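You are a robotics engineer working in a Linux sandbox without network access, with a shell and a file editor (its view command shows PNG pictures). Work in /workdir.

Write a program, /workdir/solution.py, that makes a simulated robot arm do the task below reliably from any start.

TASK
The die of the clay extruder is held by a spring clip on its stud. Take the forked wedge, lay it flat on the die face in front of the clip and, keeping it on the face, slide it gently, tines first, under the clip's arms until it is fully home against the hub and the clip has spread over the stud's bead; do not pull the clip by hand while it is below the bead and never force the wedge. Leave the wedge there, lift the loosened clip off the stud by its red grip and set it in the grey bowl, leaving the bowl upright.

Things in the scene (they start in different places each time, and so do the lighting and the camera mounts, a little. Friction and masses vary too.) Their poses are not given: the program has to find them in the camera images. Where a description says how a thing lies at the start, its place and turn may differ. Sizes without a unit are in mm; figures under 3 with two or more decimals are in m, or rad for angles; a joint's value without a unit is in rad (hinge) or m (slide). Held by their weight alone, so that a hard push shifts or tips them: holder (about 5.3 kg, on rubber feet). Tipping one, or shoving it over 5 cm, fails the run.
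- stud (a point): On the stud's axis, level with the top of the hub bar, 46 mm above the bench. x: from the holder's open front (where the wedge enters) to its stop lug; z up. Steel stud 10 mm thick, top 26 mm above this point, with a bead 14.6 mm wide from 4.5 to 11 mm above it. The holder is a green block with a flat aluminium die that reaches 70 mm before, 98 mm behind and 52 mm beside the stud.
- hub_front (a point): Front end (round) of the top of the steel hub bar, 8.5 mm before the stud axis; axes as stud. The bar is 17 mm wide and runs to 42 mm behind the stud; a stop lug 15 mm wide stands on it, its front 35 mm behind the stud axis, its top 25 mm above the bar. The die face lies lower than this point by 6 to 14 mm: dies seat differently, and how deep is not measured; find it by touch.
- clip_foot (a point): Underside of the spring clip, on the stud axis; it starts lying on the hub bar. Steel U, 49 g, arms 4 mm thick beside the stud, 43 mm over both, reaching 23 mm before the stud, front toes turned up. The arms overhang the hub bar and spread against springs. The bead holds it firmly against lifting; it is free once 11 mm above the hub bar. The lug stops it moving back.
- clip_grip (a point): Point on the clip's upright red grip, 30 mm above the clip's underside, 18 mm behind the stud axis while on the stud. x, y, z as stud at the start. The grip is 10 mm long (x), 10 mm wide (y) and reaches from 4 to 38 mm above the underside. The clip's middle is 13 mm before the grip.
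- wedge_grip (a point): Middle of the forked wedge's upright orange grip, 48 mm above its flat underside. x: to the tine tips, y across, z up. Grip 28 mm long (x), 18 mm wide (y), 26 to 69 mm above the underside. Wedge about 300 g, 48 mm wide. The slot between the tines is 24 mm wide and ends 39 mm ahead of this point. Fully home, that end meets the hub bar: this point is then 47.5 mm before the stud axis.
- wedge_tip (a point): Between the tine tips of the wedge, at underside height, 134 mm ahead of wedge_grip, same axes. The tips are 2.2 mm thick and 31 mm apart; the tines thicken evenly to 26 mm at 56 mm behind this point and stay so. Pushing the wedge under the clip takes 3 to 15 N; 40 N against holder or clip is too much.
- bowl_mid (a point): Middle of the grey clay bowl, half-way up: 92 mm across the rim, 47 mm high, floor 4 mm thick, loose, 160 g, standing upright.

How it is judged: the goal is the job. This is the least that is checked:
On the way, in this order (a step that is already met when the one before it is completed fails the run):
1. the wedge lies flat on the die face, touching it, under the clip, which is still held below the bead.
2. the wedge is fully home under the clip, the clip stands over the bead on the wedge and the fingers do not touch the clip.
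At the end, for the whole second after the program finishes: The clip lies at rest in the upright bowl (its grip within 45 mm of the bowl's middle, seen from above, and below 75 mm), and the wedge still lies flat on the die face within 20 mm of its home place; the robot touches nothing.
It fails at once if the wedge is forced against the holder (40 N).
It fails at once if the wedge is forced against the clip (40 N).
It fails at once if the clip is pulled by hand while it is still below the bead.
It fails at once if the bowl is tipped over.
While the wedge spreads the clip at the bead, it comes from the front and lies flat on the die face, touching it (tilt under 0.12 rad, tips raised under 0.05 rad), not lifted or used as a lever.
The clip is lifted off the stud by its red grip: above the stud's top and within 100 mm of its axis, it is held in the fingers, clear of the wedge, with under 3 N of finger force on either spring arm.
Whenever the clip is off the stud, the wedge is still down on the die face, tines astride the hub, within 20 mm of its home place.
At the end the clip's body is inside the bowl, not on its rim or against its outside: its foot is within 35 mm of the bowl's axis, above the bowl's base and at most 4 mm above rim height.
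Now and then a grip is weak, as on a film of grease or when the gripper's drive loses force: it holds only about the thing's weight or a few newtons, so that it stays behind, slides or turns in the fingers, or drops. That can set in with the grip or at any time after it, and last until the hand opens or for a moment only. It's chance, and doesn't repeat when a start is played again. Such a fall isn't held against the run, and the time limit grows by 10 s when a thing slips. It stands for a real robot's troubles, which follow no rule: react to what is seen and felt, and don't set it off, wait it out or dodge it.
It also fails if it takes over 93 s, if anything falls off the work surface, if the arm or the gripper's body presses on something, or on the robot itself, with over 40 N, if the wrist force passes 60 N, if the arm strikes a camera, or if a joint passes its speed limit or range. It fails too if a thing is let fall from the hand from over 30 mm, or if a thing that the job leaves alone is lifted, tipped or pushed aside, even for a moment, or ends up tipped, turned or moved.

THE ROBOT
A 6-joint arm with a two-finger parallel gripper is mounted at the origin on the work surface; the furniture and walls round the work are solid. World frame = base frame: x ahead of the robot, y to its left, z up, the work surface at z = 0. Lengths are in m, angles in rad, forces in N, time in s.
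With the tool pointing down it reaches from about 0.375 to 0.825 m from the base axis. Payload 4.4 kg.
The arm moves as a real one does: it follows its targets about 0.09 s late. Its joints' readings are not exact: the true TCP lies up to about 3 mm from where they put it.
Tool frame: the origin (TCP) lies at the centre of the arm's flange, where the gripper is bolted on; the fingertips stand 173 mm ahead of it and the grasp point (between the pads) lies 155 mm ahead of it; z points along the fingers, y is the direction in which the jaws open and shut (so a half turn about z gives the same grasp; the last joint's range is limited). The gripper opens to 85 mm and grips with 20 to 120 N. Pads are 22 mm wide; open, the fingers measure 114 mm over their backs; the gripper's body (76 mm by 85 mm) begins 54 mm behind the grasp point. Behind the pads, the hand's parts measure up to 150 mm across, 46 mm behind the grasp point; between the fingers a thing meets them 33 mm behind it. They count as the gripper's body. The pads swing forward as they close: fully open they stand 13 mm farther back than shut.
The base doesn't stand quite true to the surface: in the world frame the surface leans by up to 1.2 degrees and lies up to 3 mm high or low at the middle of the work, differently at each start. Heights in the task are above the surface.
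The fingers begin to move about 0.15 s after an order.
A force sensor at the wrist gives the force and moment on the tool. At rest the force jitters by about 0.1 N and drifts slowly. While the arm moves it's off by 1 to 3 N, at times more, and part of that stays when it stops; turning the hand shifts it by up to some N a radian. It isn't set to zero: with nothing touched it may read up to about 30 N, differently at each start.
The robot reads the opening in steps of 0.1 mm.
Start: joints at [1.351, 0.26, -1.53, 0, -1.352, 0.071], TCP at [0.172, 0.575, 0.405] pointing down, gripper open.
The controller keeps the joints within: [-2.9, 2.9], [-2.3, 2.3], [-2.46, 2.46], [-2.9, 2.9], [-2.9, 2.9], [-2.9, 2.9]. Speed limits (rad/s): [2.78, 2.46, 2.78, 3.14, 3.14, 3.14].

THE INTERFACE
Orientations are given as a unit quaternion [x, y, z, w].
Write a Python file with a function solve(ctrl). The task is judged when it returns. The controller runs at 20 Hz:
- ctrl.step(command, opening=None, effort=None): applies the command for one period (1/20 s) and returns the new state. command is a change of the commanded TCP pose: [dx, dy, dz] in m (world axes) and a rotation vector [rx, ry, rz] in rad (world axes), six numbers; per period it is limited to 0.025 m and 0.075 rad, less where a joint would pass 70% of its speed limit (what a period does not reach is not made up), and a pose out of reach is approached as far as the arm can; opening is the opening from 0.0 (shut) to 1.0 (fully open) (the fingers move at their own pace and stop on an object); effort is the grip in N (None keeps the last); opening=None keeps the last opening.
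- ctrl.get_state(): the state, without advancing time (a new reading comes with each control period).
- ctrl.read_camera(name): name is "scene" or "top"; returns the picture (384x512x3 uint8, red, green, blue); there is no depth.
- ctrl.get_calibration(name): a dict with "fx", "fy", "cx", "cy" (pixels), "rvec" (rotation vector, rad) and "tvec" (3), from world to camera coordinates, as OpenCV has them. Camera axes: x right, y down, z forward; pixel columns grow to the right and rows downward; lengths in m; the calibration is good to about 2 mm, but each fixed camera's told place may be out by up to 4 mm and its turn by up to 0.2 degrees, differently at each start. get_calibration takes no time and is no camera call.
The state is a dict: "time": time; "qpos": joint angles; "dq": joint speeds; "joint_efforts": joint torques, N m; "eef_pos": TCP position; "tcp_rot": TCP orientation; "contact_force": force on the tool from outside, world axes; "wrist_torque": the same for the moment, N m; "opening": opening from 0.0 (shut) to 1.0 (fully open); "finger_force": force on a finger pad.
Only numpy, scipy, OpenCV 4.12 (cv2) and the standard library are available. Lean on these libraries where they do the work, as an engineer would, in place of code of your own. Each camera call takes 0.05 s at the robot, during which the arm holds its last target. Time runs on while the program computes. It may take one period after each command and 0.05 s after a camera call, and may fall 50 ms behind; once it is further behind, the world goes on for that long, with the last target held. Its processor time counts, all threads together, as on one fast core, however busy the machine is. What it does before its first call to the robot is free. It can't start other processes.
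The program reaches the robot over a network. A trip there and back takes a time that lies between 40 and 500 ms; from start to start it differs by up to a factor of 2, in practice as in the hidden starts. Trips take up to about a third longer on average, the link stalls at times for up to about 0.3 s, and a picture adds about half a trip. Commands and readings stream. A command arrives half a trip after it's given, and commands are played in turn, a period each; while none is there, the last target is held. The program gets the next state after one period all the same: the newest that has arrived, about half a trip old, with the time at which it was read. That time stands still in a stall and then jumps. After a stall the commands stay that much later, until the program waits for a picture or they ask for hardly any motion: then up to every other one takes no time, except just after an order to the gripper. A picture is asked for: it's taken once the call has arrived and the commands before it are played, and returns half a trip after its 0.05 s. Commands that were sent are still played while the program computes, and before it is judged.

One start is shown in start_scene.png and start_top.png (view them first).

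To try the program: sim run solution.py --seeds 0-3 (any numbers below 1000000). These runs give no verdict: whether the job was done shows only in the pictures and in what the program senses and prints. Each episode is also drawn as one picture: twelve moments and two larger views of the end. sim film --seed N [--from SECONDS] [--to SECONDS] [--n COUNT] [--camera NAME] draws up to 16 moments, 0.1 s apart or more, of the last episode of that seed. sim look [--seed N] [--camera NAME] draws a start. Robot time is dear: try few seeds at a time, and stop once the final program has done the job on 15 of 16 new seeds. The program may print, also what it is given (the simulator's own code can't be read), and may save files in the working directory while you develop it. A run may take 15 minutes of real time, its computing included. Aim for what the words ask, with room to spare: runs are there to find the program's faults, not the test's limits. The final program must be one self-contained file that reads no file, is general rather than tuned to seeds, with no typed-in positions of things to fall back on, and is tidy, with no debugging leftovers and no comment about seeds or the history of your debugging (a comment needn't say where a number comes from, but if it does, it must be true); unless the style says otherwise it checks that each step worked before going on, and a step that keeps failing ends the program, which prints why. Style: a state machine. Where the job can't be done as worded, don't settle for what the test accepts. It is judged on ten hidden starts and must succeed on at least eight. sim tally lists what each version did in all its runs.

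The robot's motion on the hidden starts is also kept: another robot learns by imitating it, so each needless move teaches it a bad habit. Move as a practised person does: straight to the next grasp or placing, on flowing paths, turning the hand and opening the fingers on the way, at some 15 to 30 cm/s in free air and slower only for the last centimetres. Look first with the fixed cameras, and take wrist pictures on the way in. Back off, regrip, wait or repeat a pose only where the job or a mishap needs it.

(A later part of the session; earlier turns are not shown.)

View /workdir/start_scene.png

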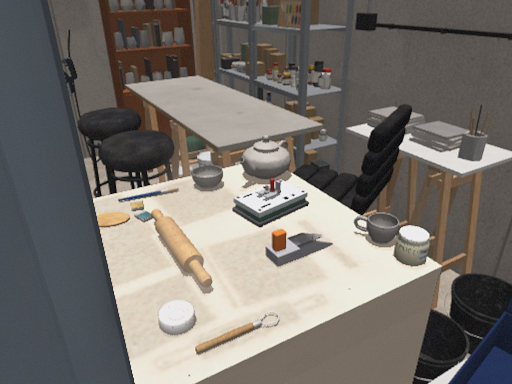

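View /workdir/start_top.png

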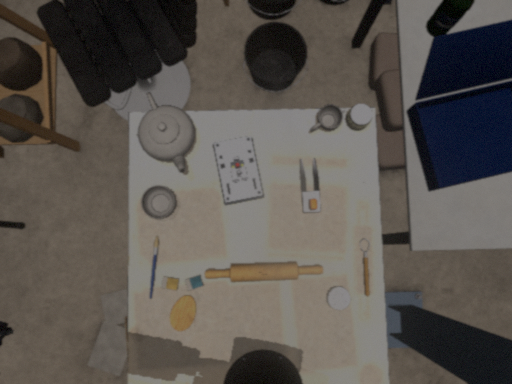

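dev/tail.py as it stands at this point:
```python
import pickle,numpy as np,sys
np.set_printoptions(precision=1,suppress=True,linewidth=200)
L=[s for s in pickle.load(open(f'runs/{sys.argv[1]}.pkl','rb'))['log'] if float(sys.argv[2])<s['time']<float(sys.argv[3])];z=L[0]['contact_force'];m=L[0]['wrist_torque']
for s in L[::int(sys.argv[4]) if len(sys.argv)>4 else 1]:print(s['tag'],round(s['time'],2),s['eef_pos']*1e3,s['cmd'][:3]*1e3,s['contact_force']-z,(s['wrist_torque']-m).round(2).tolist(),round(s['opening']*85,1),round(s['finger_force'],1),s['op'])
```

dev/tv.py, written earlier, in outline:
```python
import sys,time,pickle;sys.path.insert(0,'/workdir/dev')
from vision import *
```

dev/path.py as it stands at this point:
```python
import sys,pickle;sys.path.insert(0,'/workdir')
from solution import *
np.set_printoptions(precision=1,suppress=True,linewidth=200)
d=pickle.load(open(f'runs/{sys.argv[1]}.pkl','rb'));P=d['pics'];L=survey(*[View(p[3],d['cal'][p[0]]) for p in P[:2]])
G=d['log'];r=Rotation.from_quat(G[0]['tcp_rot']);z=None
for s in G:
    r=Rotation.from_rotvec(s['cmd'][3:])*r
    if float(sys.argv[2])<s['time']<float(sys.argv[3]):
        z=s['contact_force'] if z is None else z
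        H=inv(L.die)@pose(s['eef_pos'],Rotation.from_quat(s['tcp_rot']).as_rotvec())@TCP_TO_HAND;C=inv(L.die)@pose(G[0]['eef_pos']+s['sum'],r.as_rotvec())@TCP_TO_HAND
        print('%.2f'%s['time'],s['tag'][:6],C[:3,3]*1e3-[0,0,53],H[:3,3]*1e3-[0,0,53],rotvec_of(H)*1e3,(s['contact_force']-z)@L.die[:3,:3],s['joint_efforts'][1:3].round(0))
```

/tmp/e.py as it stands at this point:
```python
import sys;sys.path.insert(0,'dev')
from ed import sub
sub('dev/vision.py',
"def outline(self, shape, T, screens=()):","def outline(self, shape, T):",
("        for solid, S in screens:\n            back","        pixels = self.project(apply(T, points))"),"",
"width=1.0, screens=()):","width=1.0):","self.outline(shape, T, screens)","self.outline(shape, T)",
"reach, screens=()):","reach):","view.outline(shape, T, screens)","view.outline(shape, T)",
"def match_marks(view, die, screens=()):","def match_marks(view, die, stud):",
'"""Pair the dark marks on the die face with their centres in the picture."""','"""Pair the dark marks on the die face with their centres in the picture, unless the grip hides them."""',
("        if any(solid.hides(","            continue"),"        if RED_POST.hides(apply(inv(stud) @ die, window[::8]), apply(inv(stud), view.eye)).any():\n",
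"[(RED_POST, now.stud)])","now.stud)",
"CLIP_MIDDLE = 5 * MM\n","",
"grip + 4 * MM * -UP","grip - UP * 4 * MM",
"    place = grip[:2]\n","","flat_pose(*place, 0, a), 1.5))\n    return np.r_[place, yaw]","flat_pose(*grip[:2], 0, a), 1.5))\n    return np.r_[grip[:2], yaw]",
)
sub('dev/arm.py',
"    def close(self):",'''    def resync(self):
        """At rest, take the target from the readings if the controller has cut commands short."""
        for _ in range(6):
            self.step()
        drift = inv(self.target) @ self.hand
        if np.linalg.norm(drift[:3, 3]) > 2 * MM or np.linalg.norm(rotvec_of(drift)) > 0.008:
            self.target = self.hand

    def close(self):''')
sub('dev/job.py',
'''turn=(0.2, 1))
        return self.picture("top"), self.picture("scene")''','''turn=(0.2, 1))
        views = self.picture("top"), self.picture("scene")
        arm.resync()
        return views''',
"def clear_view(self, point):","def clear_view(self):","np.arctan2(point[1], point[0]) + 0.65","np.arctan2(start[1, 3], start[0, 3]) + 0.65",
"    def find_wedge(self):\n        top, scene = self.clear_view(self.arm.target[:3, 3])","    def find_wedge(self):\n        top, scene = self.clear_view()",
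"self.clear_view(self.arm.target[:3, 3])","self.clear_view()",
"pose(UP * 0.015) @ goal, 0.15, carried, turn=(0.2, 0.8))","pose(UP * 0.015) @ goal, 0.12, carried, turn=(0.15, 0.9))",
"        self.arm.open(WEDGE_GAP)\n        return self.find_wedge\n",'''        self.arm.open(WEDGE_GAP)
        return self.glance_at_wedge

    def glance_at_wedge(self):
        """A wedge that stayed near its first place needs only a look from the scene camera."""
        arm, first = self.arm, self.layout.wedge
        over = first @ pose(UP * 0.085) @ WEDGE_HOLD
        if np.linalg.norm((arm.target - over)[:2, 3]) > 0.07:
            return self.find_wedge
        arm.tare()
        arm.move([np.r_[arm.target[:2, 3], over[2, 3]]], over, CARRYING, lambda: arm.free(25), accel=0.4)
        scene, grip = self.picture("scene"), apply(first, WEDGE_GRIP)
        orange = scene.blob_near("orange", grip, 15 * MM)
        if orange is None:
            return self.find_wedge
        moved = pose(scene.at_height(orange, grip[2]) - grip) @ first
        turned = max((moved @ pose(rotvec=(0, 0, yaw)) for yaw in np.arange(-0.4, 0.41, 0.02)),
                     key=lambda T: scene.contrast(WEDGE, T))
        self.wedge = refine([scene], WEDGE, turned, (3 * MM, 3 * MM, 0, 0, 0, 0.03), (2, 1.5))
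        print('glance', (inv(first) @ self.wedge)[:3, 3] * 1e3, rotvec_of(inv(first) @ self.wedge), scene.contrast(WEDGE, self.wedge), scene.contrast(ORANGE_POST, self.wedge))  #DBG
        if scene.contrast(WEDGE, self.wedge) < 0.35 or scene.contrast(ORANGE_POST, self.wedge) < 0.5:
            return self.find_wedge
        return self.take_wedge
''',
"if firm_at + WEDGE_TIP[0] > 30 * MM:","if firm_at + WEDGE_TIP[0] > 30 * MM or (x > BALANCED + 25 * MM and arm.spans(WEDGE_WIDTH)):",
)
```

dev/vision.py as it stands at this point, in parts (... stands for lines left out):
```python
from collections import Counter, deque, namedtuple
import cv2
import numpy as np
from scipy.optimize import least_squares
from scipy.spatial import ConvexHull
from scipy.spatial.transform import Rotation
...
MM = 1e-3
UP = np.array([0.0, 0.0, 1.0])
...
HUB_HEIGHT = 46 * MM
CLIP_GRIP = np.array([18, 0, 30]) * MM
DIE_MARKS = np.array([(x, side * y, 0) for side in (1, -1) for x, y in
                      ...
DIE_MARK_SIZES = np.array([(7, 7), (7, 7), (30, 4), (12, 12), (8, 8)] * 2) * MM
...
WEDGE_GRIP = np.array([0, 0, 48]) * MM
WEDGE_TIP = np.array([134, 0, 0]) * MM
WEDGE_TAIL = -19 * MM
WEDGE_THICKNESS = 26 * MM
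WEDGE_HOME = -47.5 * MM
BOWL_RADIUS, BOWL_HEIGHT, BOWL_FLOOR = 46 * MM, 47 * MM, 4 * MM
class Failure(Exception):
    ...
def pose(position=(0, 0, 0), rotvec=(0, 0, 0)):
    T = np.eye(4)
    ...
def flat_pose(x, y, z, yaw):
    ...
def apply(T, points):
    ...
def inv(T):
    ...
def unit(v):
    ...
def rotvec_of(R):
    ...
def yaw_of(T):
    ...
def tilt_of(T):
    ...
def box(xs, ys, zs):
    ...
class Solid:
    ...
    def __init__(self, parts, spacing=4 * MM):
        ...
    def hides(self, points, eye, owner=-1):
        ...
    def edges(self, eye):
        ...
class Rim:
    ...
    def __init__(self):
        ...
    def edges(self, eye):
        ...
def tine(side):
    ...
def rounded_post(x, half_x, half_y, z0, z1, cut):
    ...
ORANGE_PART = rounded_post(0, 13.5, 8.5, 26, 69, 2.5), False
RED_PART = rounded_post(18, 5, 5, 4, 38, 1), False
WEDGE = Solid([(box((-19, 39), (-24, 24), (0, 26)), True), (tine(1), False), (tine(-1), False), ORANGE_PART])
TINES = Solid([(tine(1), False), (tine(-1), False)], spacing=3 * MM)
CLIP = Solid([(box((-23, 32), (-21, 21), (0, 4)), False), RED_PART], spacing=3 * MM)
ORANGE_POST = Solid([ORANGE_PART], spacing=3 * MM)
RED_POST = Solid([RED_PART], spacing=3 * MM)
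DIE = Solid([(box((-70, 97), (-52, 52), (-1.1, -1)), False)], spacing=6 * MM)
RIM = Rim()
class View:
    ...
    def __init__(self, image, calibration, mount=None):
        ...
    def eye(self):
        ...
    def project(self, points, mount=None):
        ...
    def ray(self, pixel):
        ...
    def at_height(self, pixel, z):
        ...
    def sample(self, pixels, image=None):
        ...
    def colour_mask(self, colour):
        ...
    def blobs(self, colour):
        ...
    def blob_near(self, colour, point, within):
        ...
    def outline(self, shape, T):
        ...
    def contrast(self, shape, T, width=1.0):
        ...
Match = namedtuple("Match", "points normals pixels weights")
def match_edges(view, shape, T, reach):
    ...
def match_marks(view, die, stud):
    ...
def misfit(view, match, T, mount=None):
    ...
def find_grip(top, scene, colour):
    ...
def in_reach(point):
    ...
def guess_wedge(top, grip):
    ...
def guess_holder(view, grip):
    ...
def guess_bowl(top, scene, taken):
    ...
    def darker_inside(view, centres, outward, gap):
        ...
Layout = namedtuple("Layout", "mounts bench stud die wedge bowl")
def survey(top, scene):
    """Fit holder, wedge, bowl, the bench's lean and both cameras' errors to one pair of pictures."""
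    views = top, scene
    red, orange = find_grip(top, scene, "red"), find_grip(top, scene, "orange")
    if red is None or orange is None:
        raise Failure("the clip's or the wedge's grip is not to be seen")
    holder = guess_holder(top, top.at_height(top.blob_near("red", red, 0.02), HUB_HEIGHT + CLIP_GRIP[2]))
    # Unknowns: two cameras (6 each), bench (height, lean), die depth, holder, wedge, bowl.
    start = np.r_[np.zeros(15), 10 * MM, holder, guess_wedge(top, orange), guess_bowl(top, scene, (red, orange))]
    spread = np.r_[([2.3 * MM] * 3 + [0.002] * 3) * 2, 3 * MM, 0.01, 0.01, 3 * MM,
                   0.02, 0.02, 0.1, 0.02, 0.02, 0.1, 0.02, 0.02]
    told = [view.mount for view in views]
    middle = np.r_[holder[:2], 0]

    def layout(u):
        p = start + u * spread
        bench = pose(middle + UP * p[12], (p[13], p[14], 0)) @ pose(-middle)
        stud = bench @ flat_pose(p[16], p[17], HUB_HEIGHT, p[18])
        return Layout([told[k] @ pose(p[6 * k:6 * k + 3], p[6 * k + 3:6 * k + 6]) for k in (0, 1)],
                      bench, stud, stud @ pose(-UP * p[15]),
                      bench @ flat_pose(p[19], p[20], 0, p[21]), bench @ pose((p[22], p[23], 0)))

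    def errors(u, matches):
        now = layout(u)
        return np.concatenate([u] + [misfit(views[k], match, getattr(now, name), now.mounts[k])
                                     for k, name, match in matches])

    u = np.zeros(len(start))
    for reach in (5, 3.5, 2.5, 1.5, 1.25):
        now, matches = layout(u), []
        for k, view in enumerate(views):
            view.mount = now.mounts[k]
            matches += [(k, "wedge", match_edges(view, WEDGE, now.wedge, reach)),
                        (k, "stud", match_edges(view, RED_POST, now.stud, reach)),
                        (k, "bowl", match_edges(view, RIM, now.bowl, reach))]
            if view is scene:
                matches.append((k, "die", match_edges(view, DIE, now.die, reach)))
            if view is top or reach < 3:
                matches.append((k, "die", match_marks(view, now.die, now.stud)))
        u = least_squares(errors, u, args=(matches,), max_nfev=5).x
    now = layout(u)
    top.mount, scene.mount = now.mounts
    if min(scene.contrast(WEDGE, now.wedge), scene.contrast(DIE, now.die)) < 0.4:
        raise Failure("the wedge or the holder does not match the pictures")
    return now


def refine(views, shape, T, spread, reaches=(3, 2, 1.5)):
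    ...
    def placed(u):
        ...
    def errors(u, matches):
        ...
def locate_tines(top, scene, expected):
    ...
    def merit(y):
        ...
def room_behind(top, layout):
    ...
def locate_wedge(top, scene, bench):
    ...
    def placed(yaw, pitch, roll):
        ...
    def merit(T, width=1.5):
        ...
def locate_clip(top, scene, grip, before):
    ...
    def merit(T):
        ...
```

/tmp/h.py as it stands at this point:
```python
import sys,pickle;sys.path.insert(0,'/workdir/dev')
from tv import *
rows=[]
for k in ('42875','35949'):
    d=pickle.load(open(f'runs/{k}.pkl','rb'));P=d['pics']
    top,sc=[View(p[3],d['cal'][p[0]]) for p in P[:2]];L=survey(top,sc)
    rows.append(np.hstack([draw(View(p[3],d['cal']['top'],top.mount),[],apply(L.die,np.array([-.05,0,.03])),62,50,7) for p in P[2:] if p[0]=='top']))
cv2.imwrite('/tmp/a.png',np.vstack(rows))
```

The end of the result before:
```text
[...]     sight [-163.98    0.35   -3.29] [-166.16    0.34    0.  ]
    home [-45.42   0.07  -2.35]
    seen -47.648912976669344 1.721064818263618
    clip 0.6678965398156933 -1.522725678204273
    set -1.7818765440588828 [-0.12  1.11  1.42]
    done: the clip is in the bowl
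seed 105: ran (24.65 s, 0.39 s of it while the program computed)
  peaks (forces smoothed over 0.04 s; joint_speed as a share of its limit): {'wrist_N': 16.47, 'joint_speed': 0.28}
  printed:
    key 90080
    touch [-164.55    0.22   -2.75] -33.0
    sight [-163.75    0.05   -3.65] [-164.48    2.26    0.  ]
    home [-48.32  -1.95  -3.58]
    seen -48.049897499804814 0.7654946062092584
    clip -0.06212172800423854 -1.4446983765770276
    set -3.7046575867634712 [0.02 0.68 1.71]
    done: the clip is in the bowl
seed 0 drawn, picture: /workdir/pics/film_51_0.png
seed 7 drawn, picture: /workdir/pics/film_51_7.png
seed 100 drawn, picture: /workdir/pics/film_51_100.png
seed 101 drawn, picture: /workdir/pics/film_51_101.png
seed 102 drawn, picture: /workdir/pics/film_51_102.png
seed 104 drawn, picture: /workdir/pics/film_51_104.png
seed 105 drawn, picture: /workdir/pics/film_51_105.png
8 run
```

```bash
cd /workdir; python3 dev/tail.py 42875 4.9 6;  python3 dev/tail.py 44549 8.8 9.8; python3 dev/plot.py 55156 4.5 17 /tmp/p.png; python3 - <<'E'
import sys,pickle;sys.path.insert(0,'/workdir/dev')
from tv import *
d=pickle.load(open('runs/63001.pkl','rb'));P=d['pics']
top,sc=[View(p[3],d['cal'][p[0]]) for p in P[:2]]
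print(find_grip(top,sc,'red'),find_grip(top,sc,'orange'),top.blobs('orange'),sc.blobs('orange'),top.blobs('red'),sc.blobs('red'))
o=find_grip(top,sc,'orange');r=find_grip(top,sc,'red');print(guess_wedge(top,o)*1e3,guess_holder(top,r)*1e3)
cv2.imwrite('/tmp/a.png',cv2.resize(np.hstack([P[0][3],P[1][3]])[...,::-1],None,fx=1.8,fy=1.8))
E
```

View /tmp/a.png

View /tmp/p.png

```text
carry_wedge 4.92 [ 396.5 -216.9  208. ] [ 0.  -0.   0.9] [0. 0. 0.] [0.0, 0.0, 0.0] 17.6 28.2 None
carry_wedge 4.98 [ 396.5 -216.8  208. ] [ 0.  -0.   2.1] [ 0.1  0.3 -0.1] [0.01, -0.02, 0.0] 17.6 28.2 None
carry_wedge 5.03 [ 396.5 -216.9  208.1] [ 0.1 -0.1  3.6] [-0.   0.2 -0. ] [0.01, -0.03, -0.0] 17.6 28.2 0.23529411764705882
carry_wedge 5.08 [ 396.6 -216.9  208.2] [ 0.1 -0.1  5.1] [  0.6  -1.1 -10.8] [-0.25, -0.2, 0.04] 17.6 26.6 None
carry_wedge 5.13 [ 396.7 -216.9  209.1] [ 0.1 -0.1  6.5] [  1.1  -1.2 -11.2] [-0.27, -0.3, 0.02] 17.6 26.4 None
carry_wedge 5.18 [ 395.7 -216.5  211.1] [ 0.1 -0.1  8. ] [  0.7  -1.4 -11.5] [-0.26, -0.22, 0.02] 17.6 25.9 None
carry_wedge 5.24 [ 393.9 -215.7  215.5] [ 0.2 -0.1  9.3] [ 0.3 -1.1 -8.6] [-0.22, -0.17, 0.02] 19.9 0.0 None
put_wedge_back 5.28 [ 393.  -215.3  220.3] [0. 0. 0.] [ 0.2 -0.8 -9.5] [-0.25, -0.17, 0.02] 20.0 0.2 None
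put_wedge_back 5.33 [ 392.8 -215.2  228.2] [0. 0. 0.] [-0.5 -0.3 -8.8] [-0.2, -0.12, 0.02] 20.0 0.0 None
put_wedge_back 5.38 [ 394.1 -215.7  237. ] [0. 0. 0.] [-1.6  1.1 -8.4] [-0.01, 0.09, 0.01] 20.0 0.7 None
put_wedge_back 5.44 [ 396.6 -216.8  245.2] [0. 0. 0.] [ 0.2 -0.6 -6.3] [-0.23, -0.18, 0.03] 20.0 0.0 0.0
put_wedge_back 5.48 [ 398.  -217.4  248.6] [-0.   0.  -0.6] [ 0.6 -1.1 -6.6] [-0.22, -0.19, 0.04] 20.0 0.0 None
put_wedge_back 5.53 [ 398.7 -217.7  249.9] [-0.   0.  -0.7] [ 0.7 -0.8 -7.5] [-0.23, -0.17, 0.04] 20.0 0.0 None
put_wedge_back 5.58 [ 398.6 -217.6  249.4] [-0.   0.  -1.2] [ 0.1 -0.5 -7.6] [-0.21, -0.14, 0.04] 20.0 0.0 None
put_wedge_back 5.63 [ 398.3 -217.5  247.9] [-0.   0.  -1.2] [-0.1 -0.3 -7.7] [-0.21, -0.15, 0.03] 16.4 0.0 None
put_wedge_back 5.69 [ 397.8 -217.3  245.5] [-0.   0.  -1.2] [ 0.5 -0.6 -7.3] [-0.22, -0.16, 0.03] 7.9 0.0 None
put_wedge_back 5.73 [ 397.4 -217.1  243.6] [0. 0. 0.] [ 0.8 -0.8 -7.1] [-0.21, -0.16, 0.02] 1.8 0.0 0.5176470588235293
carry_wedge 8.82 [345.6 118.1 283.3] [ 0.7 -6.3 -0.4] [0. 0. 0.] [0.0, 0.0, 0.0] 16.6 108.0 None
carry_wedge 8.88 [344.9 108.3 283.3] [ 1.7 -5.1 -0.4] [ 0.4 -1.   0.2] [-0.04, -0.02, -0.02] 16.6 106.6 None
carry_wedge 8.93 [345.  102.1 283.2] [ 2.7 -3.  -0.4] [-0.4 -0.4  0.6] [0.02, -0.12, -0.01] 17.5 41.4 None
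carry_wedge 8.98 [345.8  94.6 283.1] [ 3.8 -1.  -0.6] [0.1 0.9 0.3] [0.07, -0.03, -0.0] 16.5 109.0 None
carry_wedge 9.03 [347.1  89.4 282.8] [ 3.8 -0.6 -1.1] [0.3 0.1 1. ] [0.03, -0.11, -0.01] 16.5 109.0 None
carry_wedge 9.08 [348.   85.5 281.4] [ 3.1 -0.5 -1.6] [-0.4 -0.4  0. ] [-0.04, -0.02, -0.01] 16.5 109.0 None
carry_wedge 9.13 [349.4  83.2 279.5] [ 2.4 -0.4 -1.9] [-0.3 -0.5 -0.2] [-0.0, -0.0, -0.01] 16.5 109.0 None
carry_wedge 9.18 [352.4  82.3 277.5] [ 1.8 -0.3 -2.1] [-0.7 -0.2 -0.1] [-0.01, 0.05, -0.0] 16.5 109.0 None
carry_wedge 9.23 [356.8  82.4 275.2] [ 1.3 -0.2 -2. ] [ 0.3  0.5 -0.2] [0.06, -0.11, 0.0] 16.5 109.1 None
carry_wedge 9.28 [360.1  82.6 272.9] [ 1.  -0.1 -1.9] [ 0.5  0.2 -0.4] [0.07, -0.14, -0.01] 16.5 109.1 None
carry_wedge 9.32 [363.1  82.7 269.7] [ 0.7 -0.1 -1.8] [1.  0.3 0.1] [0.07, -0.15, -0.0] 16.5 109.1 None
carry_wedge 9.38 [365.1  82.6 265.7] [ 0.6 -0.1 -1.6] [0.2 0.6 0.1] [0.07, -0.13, 0.0] 16.5 109.1 None
carry_wedge 9.43 [365.7  82.3 262.6] [ 0.5 -0.1 -1.4] [-2.5  0.2  0.3] [0.09, 0.1, 0.02] 16.5 109.3 None
carry_wedge 9.48 [366.4  82.1 260.9] [ 0.5 -0.  -1.2] [-2.6 -0.2  8.3] [-0.02, -0.63, -0.01] 16.5 110.3 None
carry_wedge 9.53 [367.2  82.  260.4] [ 0.4 -0.  -1.1] [-2.4  0.4  9.3] [-0.14, -0.71, -0.06] 16.5 110.4 None
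carry_wedge 9.58 [368.   82.  260.4] [-2.8 -0.1  1.5] [-1.8  0.3  7.4] [-0.12, -0.57, -0.06] 16.5 110.3 None
put_wedge_back 9.63 [368.6  82.  260.3] [0. 0. 0.] [-1.2  0.3  6.1] [-0.1, -0.5, -0.06] 16.5 110.1 None
put_wedge_back 9.68 [368.8  81.9 260.4] [0. 0. 0.] [-1.2 -0.2  4.8] [-0.15, -0.44, -0.07] 16.5 110.0 None
put_wedge_back 9.73 [368.9  82.  260.9] [0. 0. 0.] [-0.3 -0.8  1.4] [-0.15, -0.24, -0.06] 16.5 109.6 None
put_wedge_back 9.78 [368.9  82.2 261.6] [0. 0. 0.] [-0.4  0.3 -0.2] [0.07, -0.04, -0.0] 16.5 109.5 None
[ 0.6 -0.1  0.1] [0.4 0.2 0. ] [(array([180. , 254.3]), np.int32(65))] [(array([132.7,   7.6]), np.int32(788)), (array([175.2,   7.4]), np.int32(68)), (array([103.4,  59.5]), np.int32(47)), (array([120.6,  92.6]), np.int32(435)), (array([151.4, 113.1]), np.int32(215)), (array([176.3, 124.2]), np.int32(21)), (array([155.5, 180.7]), np.int32(173))] [(array([294.8, 183.2]), np.int32(16))] [(array([266.5,  56.5]), np.int32(8)), (array([278.2,  61.2]), np.int32(6)), (array([260.9,  63.6]), np.int32(16)), (array([318.2,  64.3]), np.int32(36)), (array([271.2,  67.6]), np.int32(5)), (array([285.7, 210.5]), np.int32(62))]
[ 373.5  214.2 -366.5] [ 545.5 -101.1  209.4]
```

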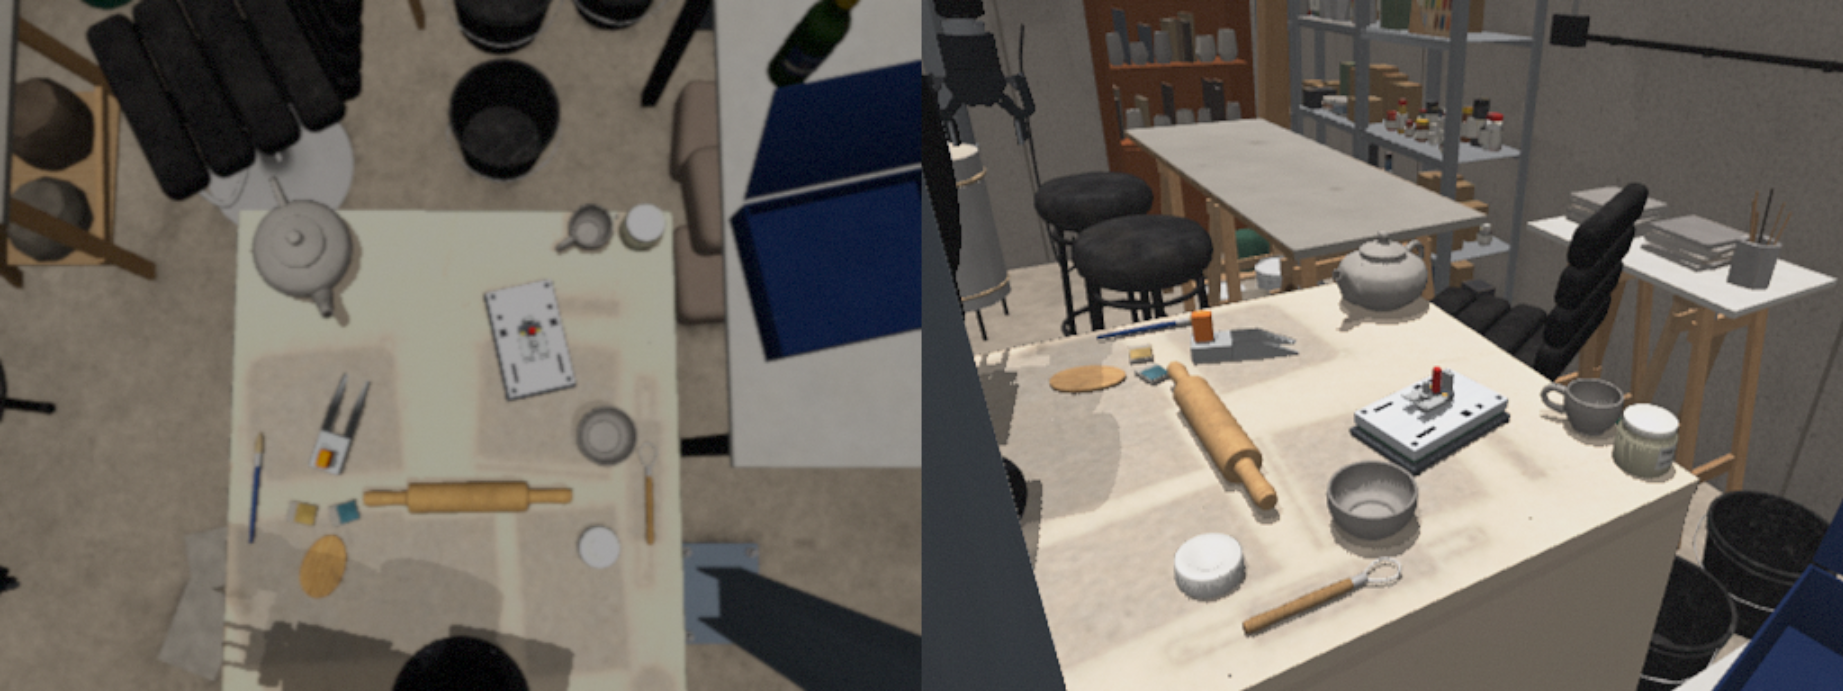

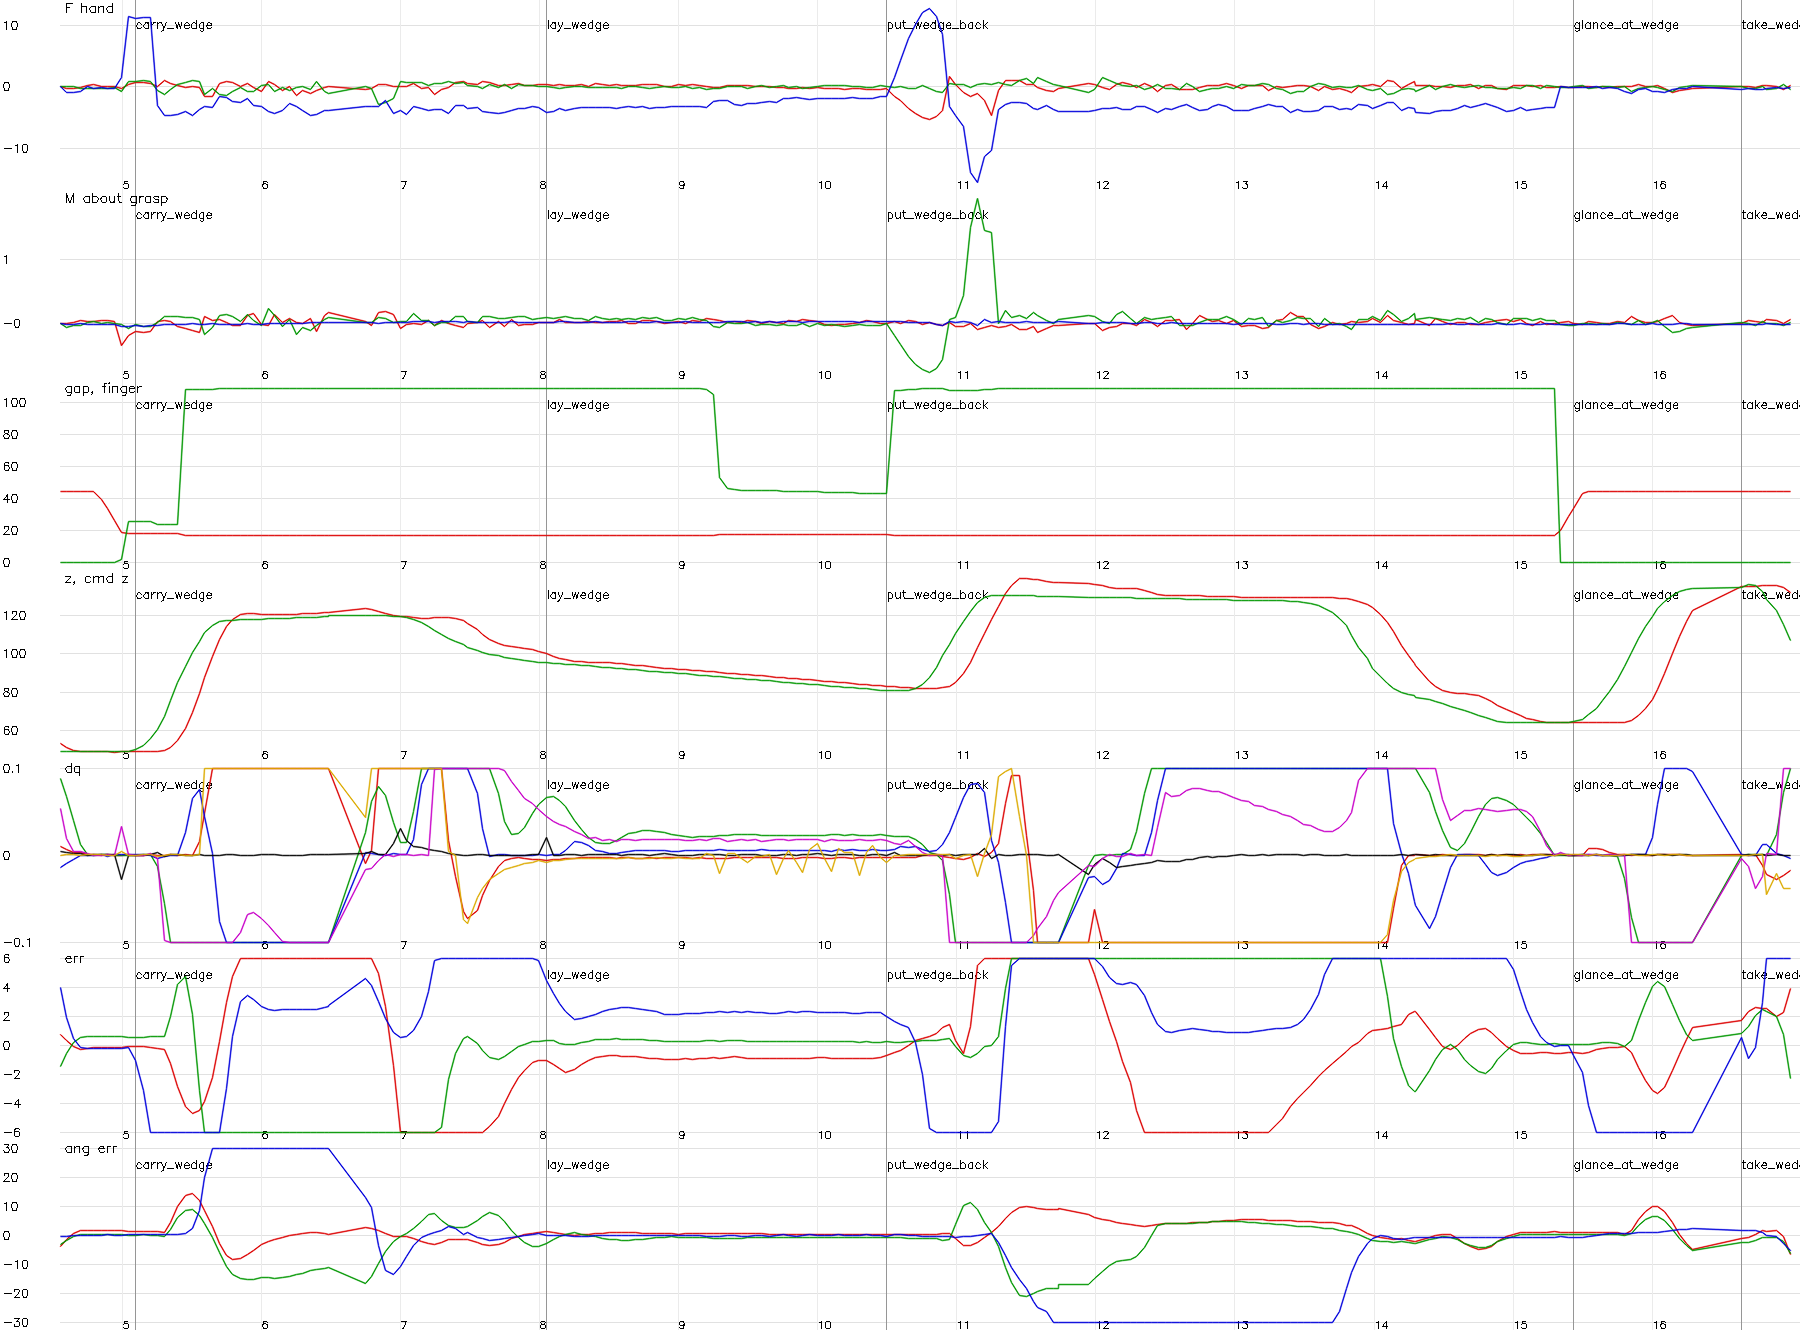

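```bash
cd /workdir; python3 - <<'E'
import sys,pickle;sys.path.insert(0,'/workdir/dev')
from tv import *
import vision
src=open('dev/vision.py').read().replace('raise Failure("the wedge or the holder does not match the pictures")','print("BAD",scene.contrast(WEDGE, now.wedge), scene.contrast(DIE, now.die),(start+u*spread)*1e3,start*1e3)');exec(src)
d=pickle.load(open('runs/63001.pkl','rb'));P=d['pics']
top,sc=[View(p[3],d['cal'][p[0]]) for p in P[:2]];L=survey(top,sc)
it=[(WEDGE,L.wedge),(RED_POST,L.stud),(DIE,L.die),(DIE_MARKS,L.die),(RIM,L.bowl)]
cv2.imwrite('/tmp/a.png',np.vstack([np.hstack([draw(v,it,c,50,z=6) for c in(apply(L.wedge,WEDGE_TIP*.4+UP*.02),L.stud[:3,3],L.bowl[:3,3]+UP*.03)]) for v in(top,sc)]))
for k in('55156','11900','35949'):
  d=pickle.load(open(f'runs/{k}.pkl','rb'));P=d['pics']
  top,sc=[View(p[3],d['cal'][p[0]]) for p in P[:2]];L=survey(top,sc);print(k,L.stud[:3,3]*1e3,np.degrees(yaw_of(L.stud)),'depth',(inv(L.die)@L.stud)[2,3]*1e3,room_behind(top,L)*1e3+153)
E
python3 dev/path.py 55156 7.2 9.3 | awk 'NR%2'
```

View /tmp/a.png

```text
BAD 0.6400635242462158 0.38273385167121887 [  -0.8    0.5    1.1   -0.3   -0.8    1.9    0.8   -3.2   -2.3    1.5   -1.4   -0.2   -4.8   -4.2  -20.8   11.   544.8 -100.5  214.5  373.7  214.8 -321.   407.7 -208.6] [   0.     0.     0.     0.     0.     0.     0.     0.     0.     0.     0.     0.     0.     0.     0.    10.   545.4 -101.1  209.4  373.5  214.2 -366.5  406.  -212. ]
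55156 [505.6  33.4  45.2] -6.931463587563317 depth 11.003066521129618 -14.5
11900 [516.9   7.2  44.6] 9.76799445925752 depth 10.280687477049993 -24.50000000000003
35949 [520.4  68.4  43.2] 15.30442769249464 depth 6.6830872957401315 -28.50000000000003
7.24 carry_ [-159.9   -0.    24.6] [-186.2  -10.8   31.2] [-3.4 29.4  0.8] [0. 0. 0.] [111.  85.]
7.34 carry_ [-157.5   -0.    20.6] [-177.9   -2.4   31.3] [-1.7 25.2  2.8] [ 1.1  0.2 -0.6] [80. 72.]
7.45 carry_ [-156.1   -0.    17.1] [-167.7    0.4   29.5] [-1.5 24.4  0.2] [2.2 0.1 0.7] [ 8. 46.]
7.55 carry_ [-155.1   -0.    14.4] [-161.7    0.1   24.9] [-2.7 27.1 -0.7] [ 1.7 -0.6  0.3] [-47.  40.]
7.64 carry_ [-154.4   -0.    12.3] [-159.8   -0.9   19.9] [-3.7 29.7 -1.7] [ 2.  -0.2 -0.5] [-50.  51.]
7.75 carry_ [-153.8   -0.    10.7] [-157.7   -0.8   16.8] [-2.5 26.5 -1.2] [ 1.6 -0.3 -0.5] [-11.  52.]
7.85 carry_ [-153.3   -0.     9.4] [-155.4   -0.1   15.8] [-0.4 21.  -0.3] [ 1.9 -0.3  0.2] [26. 55.]
7.95 carry_ [-153.    -0.     8.4] [-154.     0.2   14.6] [ 0.6 18.   0.2] [ 1.6 -0.4  0.5] [36. 58.]
8.05 lay_we [-152.8   -0.     7.9] [-153.8    0.3   12.4] [ 1.  19.  -0.1] [ 1.7 -0.5 -0.5] [25. 61.]
8.14 lay_we [-152.4   -0.     7.3] [-154.     0.1   10.2] [ 0.4 21.4 -0.3] [ 1.7 -0.9  0.2] [11. 65.]
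8.25 lay_we [-152.1   -0.     6.7] [-153.7    0.     8.6] [-0.1 22.7 -0.4] [ 1.6 -0.6  0.1] [ 4. 61.]
8.35 lay_we [-151.7   -0.     6.1] [-152.7    0.2    8.1] [ 0.2 21.8 -0.4] [ 1.4 -0.7  0.4] [ 8. 58.]
8.45 lay_we [-151.3   -0.     5.5] [-152.1    0.4    7.9] [ 0.5 21.  -0.3] [ 1.7 -0.6  0.3] [16. 58.]
8.55 lay_we [-151.    -0.     4.9] [-151.6    0.4    7.5] [ 0.8 20.3 -0.3] [ 1.6 -0.7  0.2] [22. 59.]
8.64 lay_we [-150.6   -0.     4.3] [-151.4    0.4    6.9] [ 0.8 20.3 -0.3] [ 1.6 -0.5  0.5] [21. 60.]
8.74 lay_we [-150.3   -0.     3.7] [-151.1    0.3    6.2] [ 0.6 20.6 -0.2] [ 1.6 -0.8  0.4] [18. 59.]
8.84 lay_we [-149.9   -0.     3.1] [-150.8    0.3    5.4] [ 0.4 21.  -0.3] [ 1.7 -0.7  0.4] [15. 59.]
8.95 lay_we [-149.5   -0.     2.5] [-150.5    0.2    4.7] [ 0.3 21.3 -0.3] [ 1.4 -0.7  0.6] [15. 59.]
9.05 lay_we [-149.2   -0.     1.9] [-150.1    0.2    4.1] [ 0.3 21.2 -0.2] [ 1.5 -0.5  0.4] [15. 59.]
9.15 lay_we [-148.8   -0.     1.3] [-149.7    0.2    3.6] [ 0.3 21.1 -0.2] [ 1.5 -0.7  0.5] [16. 59.]
9.25 lay_we [-148.5   -0.     0.7] [-149.3    0.3    3. ] [ 0.4 21.  -0.5] [ 1.3 -0.9  1.4] [17. 59.]
```

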